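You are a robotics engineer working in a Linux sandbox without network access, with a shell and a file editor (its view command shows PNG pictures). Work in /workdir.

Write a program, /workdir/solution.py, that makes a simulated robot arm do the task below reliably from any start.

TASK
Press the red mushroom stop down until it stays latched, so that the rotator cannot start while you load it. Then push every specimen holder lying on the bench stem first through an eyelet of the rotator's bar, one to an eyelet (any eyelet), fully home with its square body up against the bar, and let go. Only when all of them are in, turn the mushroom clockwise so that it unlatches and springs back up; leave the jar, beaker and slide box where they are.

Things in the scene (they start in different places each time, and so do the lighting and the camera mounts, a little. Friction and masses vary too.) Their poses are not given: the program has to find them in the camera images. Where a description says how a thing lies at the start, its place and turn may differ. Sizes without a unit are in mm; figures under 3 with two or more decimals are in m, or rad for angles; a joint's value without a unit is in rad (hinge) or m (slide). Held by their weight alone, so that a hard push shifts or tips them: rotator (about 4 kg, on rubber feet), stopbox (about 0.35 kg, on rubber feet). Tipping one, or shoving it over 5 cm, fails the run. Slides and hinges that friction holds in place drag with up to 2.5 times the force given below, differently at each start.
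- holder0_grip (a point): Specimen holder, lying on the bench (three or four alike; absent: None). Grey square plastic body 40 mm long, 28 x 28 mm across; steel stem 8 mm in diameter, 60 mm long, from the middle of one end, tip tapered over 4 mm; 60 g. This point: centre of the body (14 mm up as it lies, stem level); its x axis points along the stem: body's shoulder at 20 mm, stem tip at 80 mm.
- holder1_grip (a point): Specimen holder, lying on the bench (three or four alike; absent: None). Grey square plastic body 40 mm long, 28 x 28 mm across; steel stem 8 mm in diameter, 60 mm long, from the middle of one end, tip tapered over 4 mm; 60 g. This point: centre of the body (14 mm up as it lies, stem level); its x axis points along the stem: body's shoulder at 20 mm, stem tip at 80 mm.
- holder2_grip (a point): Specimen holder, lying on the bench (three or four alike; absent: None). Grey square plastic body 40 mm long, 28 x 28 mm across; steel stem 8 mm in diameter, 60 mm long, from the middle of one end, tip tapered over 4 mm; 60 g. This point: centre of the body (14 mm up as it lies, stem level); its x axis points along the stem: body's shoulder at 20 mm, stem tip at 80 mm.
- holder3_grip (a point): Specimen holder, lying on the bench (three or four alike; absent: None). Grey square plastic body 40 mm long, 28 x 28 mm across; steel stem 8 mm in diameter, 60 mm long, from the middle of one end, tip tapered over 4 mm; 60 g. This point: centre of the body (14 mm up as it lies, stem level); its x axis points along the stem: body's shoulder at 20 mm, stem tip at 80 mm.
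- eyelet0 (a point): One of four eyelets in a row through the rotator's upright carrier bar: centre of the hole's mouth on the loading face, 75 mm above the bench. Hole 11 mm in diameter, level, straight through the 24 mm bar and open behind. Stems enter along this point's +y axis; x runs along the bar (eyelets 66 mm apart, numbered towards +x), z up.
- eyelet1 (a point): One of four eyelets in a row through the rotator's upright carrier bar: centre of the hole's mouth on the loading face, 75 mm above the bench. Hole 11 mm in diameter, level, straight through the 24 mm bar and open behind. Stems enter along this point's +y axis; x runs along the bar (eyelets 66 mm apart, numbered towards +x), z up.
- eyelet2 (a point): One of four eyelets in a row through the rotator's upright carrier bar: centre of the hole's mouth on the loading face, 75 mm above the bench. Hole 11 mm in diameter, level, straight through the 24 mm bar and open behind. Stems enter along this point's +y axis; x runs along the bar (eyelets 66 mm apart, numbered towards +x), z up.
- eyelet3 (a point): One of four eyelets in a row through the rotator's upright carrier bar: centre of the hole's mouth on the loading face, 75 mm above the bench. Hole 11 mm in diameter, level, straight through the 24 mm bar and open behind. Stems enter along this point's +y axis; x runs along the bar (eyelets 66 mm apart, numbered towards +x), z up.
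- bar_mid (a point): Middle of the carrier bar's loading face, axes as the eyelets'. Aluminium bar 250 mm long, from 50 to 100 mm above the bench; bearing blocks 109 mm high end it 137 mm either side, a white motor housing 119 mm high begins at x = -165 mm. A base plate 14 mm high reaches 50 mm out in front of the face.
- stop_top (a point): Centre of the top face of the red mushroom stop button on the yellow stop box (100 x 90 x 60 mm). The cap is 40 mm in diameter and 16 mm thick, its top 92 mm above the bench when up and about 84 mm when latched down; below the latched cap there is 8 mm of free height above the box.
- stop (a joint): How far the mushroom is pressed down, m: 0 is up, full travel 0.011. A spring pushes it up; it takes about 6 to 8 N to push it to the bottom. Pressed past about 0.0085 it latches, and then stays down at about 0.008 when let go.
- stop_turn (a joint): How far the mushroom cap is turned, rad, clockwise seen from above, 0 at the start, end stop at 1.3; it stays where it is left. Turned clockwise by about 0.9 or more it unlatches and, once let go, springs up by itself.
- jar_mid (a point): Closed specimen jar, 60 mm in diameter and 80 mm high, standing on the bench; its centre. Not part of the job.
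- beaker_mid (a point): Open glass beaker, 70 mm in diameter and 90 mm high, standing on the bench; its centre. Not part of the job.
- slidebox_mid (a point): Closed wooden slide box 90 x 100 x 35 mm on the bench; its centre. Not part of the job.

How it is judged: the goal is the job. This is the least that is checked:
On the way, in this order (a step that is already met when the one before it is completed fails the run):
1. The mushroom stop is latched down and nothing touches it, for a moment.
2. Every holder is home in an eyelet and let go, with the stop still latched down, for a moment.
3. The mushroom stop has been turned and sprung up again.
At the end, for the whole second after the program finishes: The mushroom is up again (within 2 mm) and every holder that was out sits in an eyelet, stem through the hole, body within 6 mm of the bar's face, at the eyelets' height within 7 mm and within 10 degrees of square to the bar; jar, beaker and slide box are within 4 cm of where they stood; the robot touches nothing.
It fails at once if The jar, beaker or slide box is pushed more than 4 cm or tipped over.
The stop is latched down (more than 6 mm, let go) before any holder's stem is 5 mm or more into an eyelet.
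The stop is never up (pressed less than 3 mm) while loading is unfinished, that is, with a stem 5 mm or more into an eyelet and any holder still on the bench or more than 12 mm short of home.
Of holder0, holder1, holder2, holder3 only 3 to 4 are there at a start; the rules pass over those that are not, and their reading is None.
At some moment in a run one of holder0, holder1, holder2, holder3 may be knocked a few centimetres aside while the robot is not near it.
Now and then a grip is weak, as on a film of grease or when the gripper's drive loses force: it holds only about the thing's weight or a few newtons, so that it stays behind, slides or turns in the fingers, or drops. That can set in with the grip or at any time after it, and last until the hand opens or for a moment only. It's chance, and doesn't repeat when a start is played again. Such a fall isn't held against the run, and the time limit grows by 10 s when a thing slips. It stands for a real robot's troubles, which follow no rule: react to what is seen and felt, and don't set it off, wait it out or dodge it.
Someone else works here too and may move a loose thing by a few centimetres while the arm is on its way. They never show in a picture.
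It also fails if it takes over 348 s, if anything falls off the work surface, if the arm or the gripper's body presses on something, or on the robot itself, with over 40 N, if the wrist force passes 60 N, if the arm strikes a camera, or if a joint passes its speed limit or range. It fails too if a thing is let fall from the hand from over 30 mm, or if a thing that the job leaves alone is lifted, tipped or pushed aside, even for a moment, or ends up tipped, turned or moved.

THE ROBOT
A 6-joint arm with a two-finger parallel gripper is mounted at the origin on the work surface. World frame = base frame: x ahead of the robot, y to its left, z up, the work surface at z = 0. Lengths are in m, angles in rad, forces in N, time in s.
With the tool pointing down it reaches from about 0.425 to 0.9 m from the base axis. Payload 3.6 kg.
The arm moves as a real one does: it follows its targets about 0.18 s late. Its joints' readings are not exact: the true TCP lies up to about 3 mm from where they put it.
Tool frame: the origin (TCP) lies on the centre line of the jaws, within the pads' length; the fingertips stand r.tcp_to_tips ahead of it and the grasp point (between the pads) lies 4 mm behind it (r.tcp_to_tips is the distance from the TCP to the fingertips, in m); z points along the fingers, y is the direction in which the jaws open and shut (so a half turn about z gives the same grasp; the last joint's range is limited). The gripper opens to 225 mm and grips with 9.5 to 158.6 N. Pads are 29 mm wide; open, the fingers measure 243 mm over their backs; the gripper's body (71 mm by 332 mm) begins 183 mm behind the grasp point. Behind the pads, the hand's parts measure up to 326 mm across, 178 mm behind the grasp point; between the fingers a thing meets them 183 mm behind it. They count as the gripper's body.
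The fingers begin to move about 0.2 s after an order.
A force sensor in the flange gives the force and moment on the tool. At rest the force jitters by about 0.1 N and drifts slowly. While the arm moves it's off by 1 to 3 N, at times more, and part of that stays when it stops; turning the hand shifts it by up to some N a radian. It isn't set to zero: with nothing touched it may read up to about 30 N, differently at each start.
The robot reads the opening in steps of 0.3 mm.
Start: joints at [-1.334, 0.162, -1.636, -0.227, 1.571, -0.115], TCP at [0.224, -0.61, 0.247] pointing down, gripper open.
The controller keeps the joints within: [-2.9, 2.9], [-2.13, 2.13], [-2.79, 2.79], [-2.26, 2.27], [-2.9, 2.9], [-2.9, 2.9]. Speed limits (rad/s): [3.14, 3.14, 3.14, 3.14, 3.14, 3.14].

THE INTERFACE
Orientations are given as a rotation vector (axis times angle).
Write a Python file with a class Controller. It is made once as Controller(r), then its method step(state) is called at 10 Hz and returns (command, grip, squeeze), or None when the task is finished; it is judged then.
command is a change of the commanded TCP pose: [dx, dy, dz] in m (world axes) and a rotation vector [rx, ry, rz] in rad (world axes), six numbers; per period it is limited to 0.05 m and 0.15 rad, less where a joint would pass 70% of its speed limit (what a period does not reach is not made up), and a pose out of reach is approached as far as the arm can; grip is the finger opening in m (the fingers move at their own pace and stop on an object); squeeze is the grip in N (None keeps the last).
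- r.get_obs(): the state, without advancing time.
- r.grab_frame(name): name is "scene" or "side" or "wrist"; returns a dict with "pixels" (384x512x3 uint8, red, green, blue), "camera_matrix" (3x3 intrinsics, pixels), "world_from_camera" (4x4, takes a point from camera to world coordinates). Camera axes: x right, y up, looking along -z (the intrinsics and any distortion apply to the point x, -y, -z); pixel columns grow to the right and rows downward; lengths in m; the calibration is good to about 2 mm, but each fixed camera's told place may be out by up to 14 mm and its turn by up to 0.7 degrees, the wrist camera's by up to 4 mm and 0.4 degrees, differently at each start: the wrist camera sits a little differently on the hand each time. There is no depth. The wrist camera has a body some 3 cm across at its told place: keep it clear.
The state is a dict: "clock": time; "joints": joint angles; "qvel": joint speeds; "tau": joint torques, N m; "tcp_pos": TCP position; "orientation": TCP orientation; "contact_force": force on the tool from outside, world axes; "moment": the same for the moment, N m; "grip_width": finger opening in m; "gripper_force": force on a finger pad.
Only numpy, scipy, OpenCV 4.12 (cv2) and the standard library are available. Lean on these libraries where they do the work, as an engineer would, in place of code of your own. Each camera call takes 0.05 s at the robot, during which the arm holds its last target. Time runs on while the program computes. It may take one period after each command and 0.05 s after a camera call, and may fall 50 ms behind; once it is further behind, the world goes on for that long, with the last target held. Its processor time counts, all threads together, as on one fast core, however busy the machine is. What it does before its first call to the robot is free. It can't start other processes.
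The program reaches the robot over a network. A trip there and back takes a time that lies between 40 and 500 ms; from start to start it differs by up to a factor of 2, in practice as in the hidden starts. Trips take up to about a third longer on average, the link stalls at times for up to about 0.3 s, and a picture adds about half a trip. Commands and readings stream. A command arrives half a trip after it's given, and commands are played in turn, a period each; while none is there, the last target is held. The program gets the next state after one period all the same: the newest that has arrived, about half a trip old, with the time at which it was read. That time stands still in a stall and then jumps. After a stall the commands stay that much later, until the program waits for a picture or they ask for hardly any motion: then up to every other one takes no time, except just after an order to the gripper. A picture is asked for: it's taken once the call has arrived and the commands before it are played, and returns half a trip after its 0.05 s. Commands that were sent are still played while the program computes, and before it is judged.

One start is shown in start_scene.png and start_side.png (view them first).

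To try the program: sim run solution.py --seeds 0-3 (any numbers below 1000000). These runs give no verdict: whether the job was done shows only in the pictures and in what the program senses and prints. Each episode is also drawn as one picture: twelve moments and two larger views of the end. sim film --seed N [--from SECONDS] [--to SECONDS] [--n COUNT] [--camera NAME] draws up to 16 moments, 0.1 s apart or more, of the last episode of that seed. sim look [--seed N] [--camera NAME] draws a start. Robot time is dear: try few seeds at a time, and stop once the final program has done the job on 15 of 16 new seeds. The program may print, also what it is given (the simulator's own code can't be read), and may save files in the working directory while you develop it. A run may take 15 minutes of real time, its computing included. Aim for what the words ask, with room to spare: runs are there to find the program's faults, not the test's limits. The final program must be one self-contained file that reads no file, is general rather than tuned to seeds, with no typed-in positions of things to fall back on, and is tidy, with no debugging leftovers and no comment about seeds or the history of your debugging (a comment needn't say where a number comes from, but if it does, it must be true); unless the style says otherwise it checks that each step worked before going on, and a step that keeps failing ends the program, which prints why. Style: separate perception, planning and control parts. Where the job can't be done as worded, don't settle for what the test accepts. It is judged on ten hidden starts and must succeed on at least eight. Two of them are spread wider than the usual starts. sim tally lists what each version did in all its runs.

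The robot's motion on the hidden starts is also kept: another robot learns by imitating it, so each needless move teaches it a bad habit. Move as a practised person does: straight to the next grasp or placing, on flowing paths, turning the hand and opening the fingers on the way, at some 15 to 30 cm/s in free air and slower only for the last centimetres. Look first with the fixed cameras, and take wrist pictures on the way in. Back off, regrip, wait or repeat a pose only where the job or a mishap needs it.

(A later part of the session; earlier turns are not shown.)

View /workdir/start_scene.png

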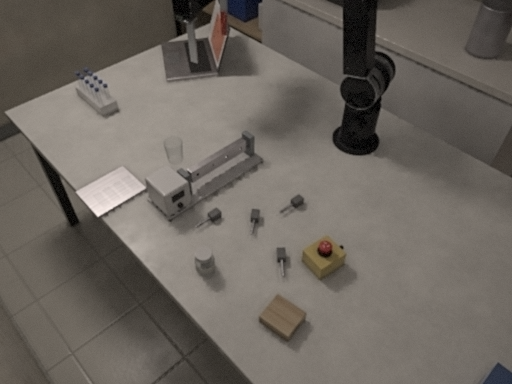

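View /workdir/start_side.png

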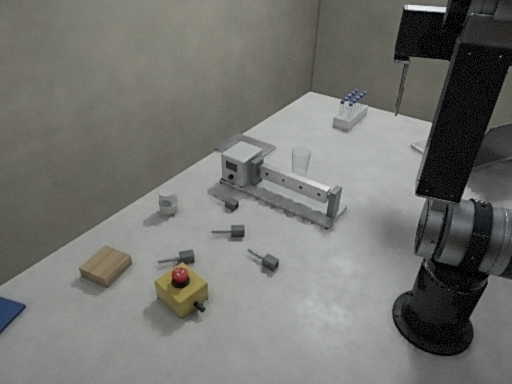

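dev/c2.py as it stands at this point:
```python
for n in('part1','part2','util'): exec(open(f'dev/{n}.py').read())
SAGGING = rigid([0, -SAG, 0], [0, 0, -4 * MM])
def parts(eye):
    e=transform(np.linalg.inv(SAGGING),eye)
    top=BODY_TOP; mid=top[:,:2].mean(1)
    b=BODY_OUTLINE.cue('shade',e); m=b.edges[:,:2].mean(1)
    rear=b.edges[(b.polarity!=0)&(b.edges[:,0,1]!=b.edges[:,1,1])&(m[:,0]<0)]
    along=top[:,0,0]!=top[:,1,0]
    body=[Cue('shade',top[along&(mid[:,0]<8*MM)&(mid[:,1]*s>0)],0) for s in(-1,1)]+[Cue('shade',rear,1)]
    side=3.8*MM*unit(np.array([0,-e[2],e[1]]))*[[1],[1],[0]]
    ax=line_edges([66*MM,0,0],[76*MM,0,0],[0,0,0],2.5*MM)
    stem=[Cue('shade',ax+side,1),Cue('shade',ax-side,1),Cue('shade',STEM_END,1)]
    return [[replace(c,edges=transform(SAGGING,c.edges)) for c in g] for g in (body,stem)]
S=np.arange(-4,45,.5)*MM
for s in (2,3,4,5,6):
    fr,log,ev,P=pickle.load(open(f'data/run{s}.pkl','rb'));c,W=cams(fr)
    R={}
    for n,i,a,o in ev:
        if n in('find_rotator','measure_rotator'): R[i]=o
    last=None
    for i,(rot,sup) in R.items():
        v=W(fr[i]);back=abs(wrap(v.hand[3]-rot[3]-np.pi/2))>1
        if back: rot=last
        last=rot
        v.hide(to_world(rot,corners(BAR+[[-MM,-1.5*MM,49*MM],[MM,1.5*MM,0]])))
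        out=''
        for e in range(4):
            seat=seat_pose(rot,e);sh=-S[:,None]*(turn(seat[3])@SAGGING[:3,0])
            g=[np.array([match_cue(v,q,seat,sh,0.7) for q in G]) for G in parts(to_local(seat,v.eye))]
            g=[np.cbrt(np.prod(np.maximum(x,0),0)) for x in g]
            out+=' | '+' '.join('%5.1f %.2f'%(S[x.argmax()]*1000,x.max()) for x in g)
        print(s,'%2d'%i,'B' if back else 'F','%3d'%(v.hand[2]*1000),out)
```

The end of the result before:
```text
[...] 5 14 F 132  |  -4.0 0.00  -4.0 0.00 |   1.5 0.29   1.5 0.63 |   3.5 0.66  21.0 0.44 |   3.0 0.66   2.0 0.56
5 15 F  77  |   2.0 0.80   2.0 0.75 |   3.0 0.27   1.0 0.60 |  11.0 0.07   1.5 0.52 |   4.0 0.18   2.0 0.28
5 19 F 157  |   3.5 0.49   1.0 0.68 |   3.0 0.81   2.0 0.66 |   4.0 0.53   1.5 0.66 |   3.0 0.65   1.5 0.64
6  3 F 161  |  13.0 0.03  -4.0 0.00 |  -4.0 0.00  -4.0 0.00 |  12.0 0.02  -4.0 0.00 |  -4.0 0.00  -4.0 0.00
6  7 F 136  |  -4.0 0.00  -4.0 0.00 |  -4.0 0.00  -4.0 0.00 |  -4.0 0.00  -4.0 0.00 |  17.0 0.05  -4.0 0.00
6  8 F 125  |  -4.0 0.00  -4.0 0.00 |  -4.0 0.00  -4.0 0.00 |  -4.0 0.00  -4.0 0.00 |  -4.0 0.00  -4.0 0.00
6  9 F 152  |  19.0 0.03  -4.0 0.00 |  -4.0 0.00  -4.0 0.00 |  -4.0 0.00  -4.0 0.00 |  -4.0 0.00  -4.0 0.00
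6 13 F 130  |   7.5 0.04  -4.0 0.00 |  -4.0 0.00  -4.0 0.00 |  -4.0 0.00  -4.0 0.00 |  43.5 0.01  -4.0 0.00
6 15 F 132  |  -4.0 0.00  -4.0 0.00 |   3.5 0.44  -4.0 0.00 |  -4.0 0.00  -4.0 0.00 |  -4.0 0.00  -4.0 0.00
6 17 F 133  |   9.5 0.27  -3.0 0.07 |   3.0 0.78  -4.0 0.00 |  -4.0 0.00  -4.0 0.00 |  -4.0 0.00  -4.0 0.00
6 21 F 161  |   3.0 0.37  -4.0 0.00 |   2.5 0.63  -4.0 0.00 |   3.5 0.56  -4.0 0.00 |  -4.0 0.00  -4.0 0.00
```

```bash
cd /workdir && python3 - <<'E'
s=open('dev/c2.py').read()
s=s.replace("""    stem=[Cue('shade',ax+side,1),Cue('shade',ax-side,1),Cue('shade',STEM_END,1)]
""","""    ax=line_edges([70*MM,0,0],[78*MM,0,0],[0,0,0],1*MM)
    st=np.concatenate([ax+side*k for k in(-1,-.6,-.2,.2,.6,1)])
    stem=[Cue('shade',st,0),Cue('shade',st+[10*MM,0,0],0)]
""").replace("g=[np.cbrt(np.prod(np.maximum(x,0),0)) for x in g]","g=[np.cbrt(np.prod(np.maximum(g[0],0),0)),g[1][0]-np.maximum(g[1][1],0)]").replace("rigid([0, -SAG, 0], [0, 0, -4 * MM])","rigid([0, -SAG, 0], [-2.5*MM, 0, -4 * MM])")
s=s.replace("        print(s,","        if not back or v.hand[2]<.1: print(s,")
open('dev/c2.py','w').write(s)
E
python3 dev/c2.py
```

```text
2  3 F 161  |  -4.0 0.00   8.0 0.05 |  37.5 0.01   1.0 0.01 |  -4.0 0.00   0.5 0.01 |  -4.0 0.00   7.0 0.07
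2  6 F 132  |  -4.0 0.00   8.5 0.17 |  -4.0 0.00   5.5 0.00 |  -4.0 0.00   4.0 0.01 |  -4.0 0.00   5.0 0.01
2  8 F 133  |  -4.0 0.00   6.0 0.06 |  -4.0 0.00  23.0 0.00 |   0.0 0.46   3.0 0.54 |  -4.0 0.00  12.0 0.25
2 10 F 153  |  -4.0 0.00   5.5 0.03 |  -4.0 0.00   9.5 0.02 |   1.5 0.65   4.0 0.49 |  -4.0 0.00   7.5 0.07
2 14 F 135  |  -4.0 0.00   3.5 0.01 |  -4.0 0.00   3.0 0.02 |   0.0 0.44   2.5 0.55 |  40.0 0.03  14.5 0.26
2 16 F 135  |   5.5 0.72   5.5 0.46 |  -4.0 0.00   6.5 0.01 |   1.5 0.44   2.5 0.52 |  -4.0 0.00  10.5 0.27
2 18 F 131  |   4.0 0.26   6.0 0.46 |   0.0 0.64   3.0 0.54 |   0.5 0.66   2.5 0.66 |  -4.0 0.00   2.0 0.01
2 21 F 161  |   4.0 0.49   5.0 0.42 |   0.5 0.80   2.0 0.50 |   0.0 0.51   2.5 0.49 |   0.0 0.56   2.5 0.48
2 24 F 161  |   0.5 0.53   2.5 0.56 |  -1.0 0.77   2.5 0.45 |  -0.5 0.57   2.0 0.51 |   0.5 0.68   2.5 0.51
3  3 F 166  |  -4.0 0.00  22.0 0.14 |  -4.0 0.00  -1.0 0.00 |  44.0 0.02   1.0 0.00 |  -4.0 0.00  11.0 0.06
3  6 F 133  |   6.5 0.11   4.5 0.03 |  -4.0 0.00  25.0 0.00 |  -4.0 0.00  25.5 0.00 |  -4.0 0.00   3.5 0.00
3  8 F 132  |   6.5 0.08   3.5 0.01 |  -4.0 0.00  26.0 0.00 |  -4.0 0.00  14.5 0.01 |   0.0 0.75   2.5 0.61
3 13 B  76  |   0.0 0.21   4.0 0.33 |   0.5 0.56  40.5 0.00 |   0.5 0.43  -4.0 0.00 |  -0.5 0.52   5.5 0.22
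3 17 F 156  |   1.0 0.50   4.0 0.66 |   1.0 0.78   5.0 0.52 |   1.0 0.81   2.5 0.49 |   0.0 0.71   2.5 0.58
4  3 F 161  |  -4.0 0.00  -3.5 0.01 |  -4.0 0.00  27.5 0.00 |  -4.0 0.00  -1.5 0.02 |  -4.0 0.00  26.5 0.01
4  6 F 134  |  39.0 0.01   7.0 0.02 |  -4.0 0.00  -0.5 0.00 |  -4.0 0.00   2.0 0.02 |  -4.0 0.00  26.0 0.00
4 10 F 133  |  15.0 0.17   5.0 0.00 |   0.5 0.70   4.0 0.64 |  -4.0 0.00  22.5 0.03 |   0.5 0.50   1.0 0.48
4 11 F 126  |  15.5 0.05   1.0 0.00 |   1.0 0.72   4.5 0.55 |  -4.0 0.00  24.0 0.01 |   1.5 0.41   1.5 0.58
4 12 F  78  |  23.0 0.02  15.5 0.07 |  -1.0 0.72   3.0 0.61 |  -1.5 0.85   2.5 0.59 |  -1.5 0.28   0.0 0.40
4 13 F 157  |  -4.0 0.00   0.5 0.02 |   4.5 0.30   2.0 0.58 |   1.5 0.57   3.0 0.50 |   0.5 0.67   0.5 0.48
4 19 F 132  |  -4.0 0.00  -3.0 0.00 |   6.0 0.08  -0.5 0.00 |   0.0 0.25   3.0 0.58 |   1.0 0.60   0.5 0.40
4 20 F  77  |  -4.0 0.00   7.0 0.05 |  -1.0 0.82   2.5 0.53 |   1.5 0.25   3.5 0.44 |   1.0 0.52   3.5 0.44
4 21 F 159  |  -4.0 0.00  18.5 0.04 |   1.0 0.73   3.0 0.61 |   1.0 0.58   3.0 0.51 |   0.5 0.68   0.5 0.44
5  3 F 161  |  -4.0 0.00  -4.0 0.00 |  -4.0 0.00  -4.0 0.01 |  -4.0 0.00  28.0 0.00 |  -4.0 0.00  14.5 0.19
5  8 F 130  |  -4.0 0.00   6.5 0.04 |  -4.0 0.00  26.0 0.00 |   0.5 0.74   3.0 0.68 |  -4.0 0.00   5.5 0.02
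5 10 F 132  |  -4.0 0.00   4.5 0.02 |  -4.0 0.00   2.0 0.02 |   0.5 0.52   2.5 0.50 |   0.5 0.60   2.0 0.51
5 14 F 132  |  -4.0 0.00  -0.5 0.01 |  -1.0 0.24   4.5 0.48 |   1.0 0.63   1.0 0.47 |   0.5 0.60   3.0 0.48
5 15 F  77  |  -0.5 0.80   3.0 0.65 |   0.5 0.23   3.5 0.56 |   8.5 0.11   3.5 0.55 |   1.5 0.13   4.0 0.36
5 19 F 157  |   1.0 0.47   4.5 0.54 |   0.5 0.81   2.5 0.54 |   1.5 0.52   3.0 0.56 |   0.5 0.64   2.0 0.47
6  3 F 161  |  10.5 0.03  26.5 0.00 |  -4.0 0.00  27.0 0.00 |   9.5 0.03  27.5 0.00 |  -4.0 0.00  26.0 0.01
6  7 F 136  |  -4.0 0.00   2.0 0.00 |  -4.0 0.00  -1.0 0.01 |  -4.0 0.00  -1.0 0.01 |  14.5 0.04  -0.5 0.01
6  8 F 125  |  -4.0 0.00   0.5 0.01 |  -4.0 0.00  24.5 0.00 |  -4.0 0.00   5.0 0.02 |  -4.0 0.00  24.0 0.01
6  9 F 152  |  11.0 0.03   2.5 0.00 |  -4.0 0.00  25.0 0.00 |  -4.0 0.00  25.5 0.00 |  -4.0 0.00  23.5 0.01
6 13 F 130  |   5.0 0.04  25.0 0.00 |  -4.0 0.00  25.0 0.00 |  -4.0 0.00  25.5 0.00 |  41.0 0.01  25.0 0.00
6 15 F 132  |  -4.0 0.00   5.5 0.01 |   1.0 0.49   2.0 0.71 |  -4.0 0.00  24.5 0.01 |  -4.0 0.00  25.0 0.00
6 17 F 133  |   7.0 0.24   4.0 0.65 |   0.5 0.78   3.0 0.68 |  -4.0 0.00  -1.5 0.00 |  -4.0 0.00  -1.5 0.01
6 21 F 161  |   0.5 0.37   3.0 0.55 |   0.0 0.63   4.0 0.62 |   1.0 0.54   2.0 0.56 |  -4.0 0.00  -2.0 0.01
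```

```bash
cd /workdir && python3 - <<'E'
s=open('dev/c2.py').read()
s=s.replace("[70*MM,0,0],[78*MM,0,0],[0,0,0],1*MM","[68*MM,0,0],[76*MM,0,0],[0,0,0],2*MM").replace("Cue('shade',st+[10*MM,0,0],0)]","Cue('shade',st+[14*MM,0,0],0),Cue('shade',STEM_END+[MM,0,0],int(sys.argv[1]))]")
s=s.replace("g[1][0]-np.maximum(g[1][1],0)]","np.sqrt(np.maximum(g[1][0]-np.maximum(g[1][1],0),0)*np.maximum(g[1][2],0))];g=[g[1],g[0]+g[1]]")
open('dev/c2.py','w').write(s)
E
python3 dev/c2.py 1
```

```text
2  3 F 161  |   2.0 0.08   2.0 0.08 |  -1.5 0.07  -1.5 0.07 |  -3.0 0.06  -3.0 0.06 |  -0.5 0.07  -0.5 0.07
2  6 F 132  |   0.5 0.10   0.5 0.10 |   1.5 0.02   1.5 0.02 |   1.5 0.04   1.5 0.04 |   1.0 0.03   1.0 0.03
2  8 F 133  |  -0.5 0.05  -0.5 0.05 |  20.0 0.03  20.0 0.03 |  -0.5 0.55   0.0 1.00 |   1.5 0.09   1.5 0.09
2 10 F 153  |   2.5 0.06   2.5 0.06 |  -2.0 0.04  -2.0 0.04 |   0.0 0.54   0.5 1.18 |  -0.5 0.10  -0.5 0.10
2 14 F 135  |   2.0 0.06   2.0 0.06 |   0.5 0.08   0.5 0.08 |   0.0 0.59   0.0 1.04 |  -4.0 0.00  40.0 0.03
2 16 F 135  |   5.0 0.46   5.0 1.17 |   0.0 0.05   0.0 0.05 |   0.0 0.60   0.0 0.97 |   0.5 0.06   0.5 0.06
2 18 F 131  |   4.5 0.49   4.5 0.74 |   0.5 0.56   0.5 1.20 |   0.0 0.64   0.0 1.29 |   1.0 0.04   1.0 0.04
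2 21 F 161  |   4.5 0.48   4.5 0.96 |   0.0 0.58   0.0 1.38 |  -0.5 0.49  -0.5 1.00 |   0.0 0.49   0.0 1.05
2 24 F 161  |   0.0 0.52   0.0 1.05 |   0.0 0.49  -0.5 1.25 |  -0.5 0.53  -0.5 1.11 |  -0.5 0.51  -0.5 1.18
3  3 F 166  |  21.5 0.16  21.5 0.16 |  -3.5 0.03  -3.5 0.03 |  -1.0 0.01  44.0 0.02 |   5.0 0.04   5.0 0.04
3  6 F 133  |  -0.5 0.02   6.5 0.11 |  -4.0 0.00  -4.0 0.00 |  -4.0 0.00  -4.0 0.00 |   5.5 0.02   5.5 0.02
3  8 F 132  |   1.0 0.08   1.0 0.11 |  -4.0 0.00  -4.0 0.00 |   1.0 0.03   1.0 0.03 |   0.5 0.67   0.0 1.42
3 13 B  76  |  -4.0 0.00   0.0 0.21 |  -4.0 0.00   0.5 0.56 |  -4.0 0.00   0.5 0.43 |  -4.0 0.00  -0.5 0.52
3 17 F 156  |   0.0 0.54   0.0 1.04 |   0.5 0.56   0.5 1.34 |   0.0 0.52   0.0 1.32 |   0.0 0.61   0.0 1.33
4  3 F 161  |  21.0 0.04  21.0 0.04 |  -4.0 0.00  -4.0 0.00 |  -1.5 0.02  -1.5 0.02 |  24.5 0.02  24.5 0.02
4  6 F 134  |  -4.0 0.00  39.0 0.01 |  20.0 0.02  20.0 0.02 |   0.0 0.03   0.0 0.03 |   2.5 0.02   2.5 0.02
4 10 F 133  |  19.5 0.01  15.0 0.17 |   0.0 0.62   0.0 1.32 |  20.0 0.10  20.0 0.10 |  -1.0 0.51  -0.5 0.93
4 11 F 126  |  21.5 0.01  15.5 0.05 |   0.0 0.58   0.5 1.29 |  21.5 0.02  21.5 0.02 |  -0.5 0.54  -0.5 0.89
4 12 F  78  |  17.0 0.09  17.0 0.09 |   0.0 0.61   0.0 1.26 |   0.0 0.60   0.0 1.40 |  -0.5 0.43  -1.0 0.63
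4 13 F 157  |  17.0 0.05  17.0 0.05 |   0.0 0.58  -0.5 0.81 |  -0.5 0.51   0.0 1.02 |  -0.5 0.48  -0.5 1.10
4 19 F 132  |  -4.0 0.00  -4.0 0.00 |  21.5 0.02   6.0 0.08 |  -0.5 0.59   0.0 0.82 |  -1.0 0.46   0.0 0.98
4 20 F  77  |   4.5 0.08   4.5 0.08 |   0.0 0.53   0.0 1.33 |   0.0 0.46  -0.5 0.68 |  -0.5 0.47   0.5 0.92
4 21 F 159  |  21.0 0.05  21.0 0.05 |   0.0 0.60   0.0 1.27 |  -0.5 0.54   0.0 1.07 |  -1.0 0.48  -0.5 1.13
5  3 F 161  |  -4.0 0.00  -4.0 0.00 |  -4.0 0.02  -4.0 0.02 |  -4.0 0.00  -4.0 0.00 |   3.0 0.04   3.0 0.04
5  8 F 130  |  -0.5 0.10  -0.5 0.10 |  22.0 0.00  22.0 0.00 |   0.0 0.65   0.0 1.38 |   4.0 0.06   4.0 0.06
5 10 F 132  |   0.0 0.07   0.0 0.07 |   2.5 0.06   2.5 0.06 |   0.0 0.60   0.5 1.11 |   0.0 0.53   0.0 1.11
5 14 F 132  |  -4.0 0.00  -4.0 0.00 |   0.0 0.54  -1.0 0.61 |  -0.5 0.51  -0.5 1.11 |   0.0 0.38   0.5 0.98
5 15 F  77  |   0.5 0.66   0.0 1.43 |  -0.5 0.49   0.0 0.65 |  -0.5 0.54  -0.5 0.54 |   0.5 0.01   1.5 0.13
5 19 F 157  |  -0.5 0.56   0.0 0.96 |   0.5 0.59   0.5 1.40 |   0.0 0.59   0.0 1.10 |   0.0 0.53   0.5 1.17
6  3 F 161  |  24.0 0.01  10.5 0.03 |  -4.0 0.00  -4.0 0.00 |  -4.0 0.00   9.5 0.03 |  23.5 0.06  23.5 0.06
6  7 F 136  |   0.5 0.02   0.5 0.02 |  -4.0 0.00  -4.0 0.00 |  21.5 0.02  21.5 0.02 |  22.0 0.05  22.0 0.05
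6  8 F 125  |   2.0 0.01   2.0 0.01 |   0.5 0.01   0.5 0.01 |  21.5 0.03  21.5 0.03 |  21.5 0.04  21.5 0.04
6  9 F 152  |   1.0 0.03  11.0 0.03 |  -4.0 0.00  -4.0 0.00 |  21.5 0.06  21.5 0.06 |  21.0 0.09  21.0 0.09
6 13 F 130  |  -4.0 0.00   5.0 0.04 |  -4.0 0.00  -4.0 0.00 |  21.5 0.02  21.5 0.02 |   0.5 0.00  41.0 0.01
6 15 F 132  |   3.0 0.04   3.0 0.04 |   0.0 0.68   0.0 1.16 |  22.0 0.10  22.0 0.10 |  -4.0 0.00  -4.0 0.00
6 17 F 133  |   0.5 0.64   1.0 0.71 |   0.0 0.62   0.0 1.39 |  22.0 0.02  22.0 0.02 |  22.0 0.04  22.0 0.04
6 21 F 161  |   0.0 0.60   0.0 0.95 |   0.0 0.59   0.0 1.22 |  -0.5 0.58   0.0 1.09 |  21.5 0.10  21.5 0.10
```

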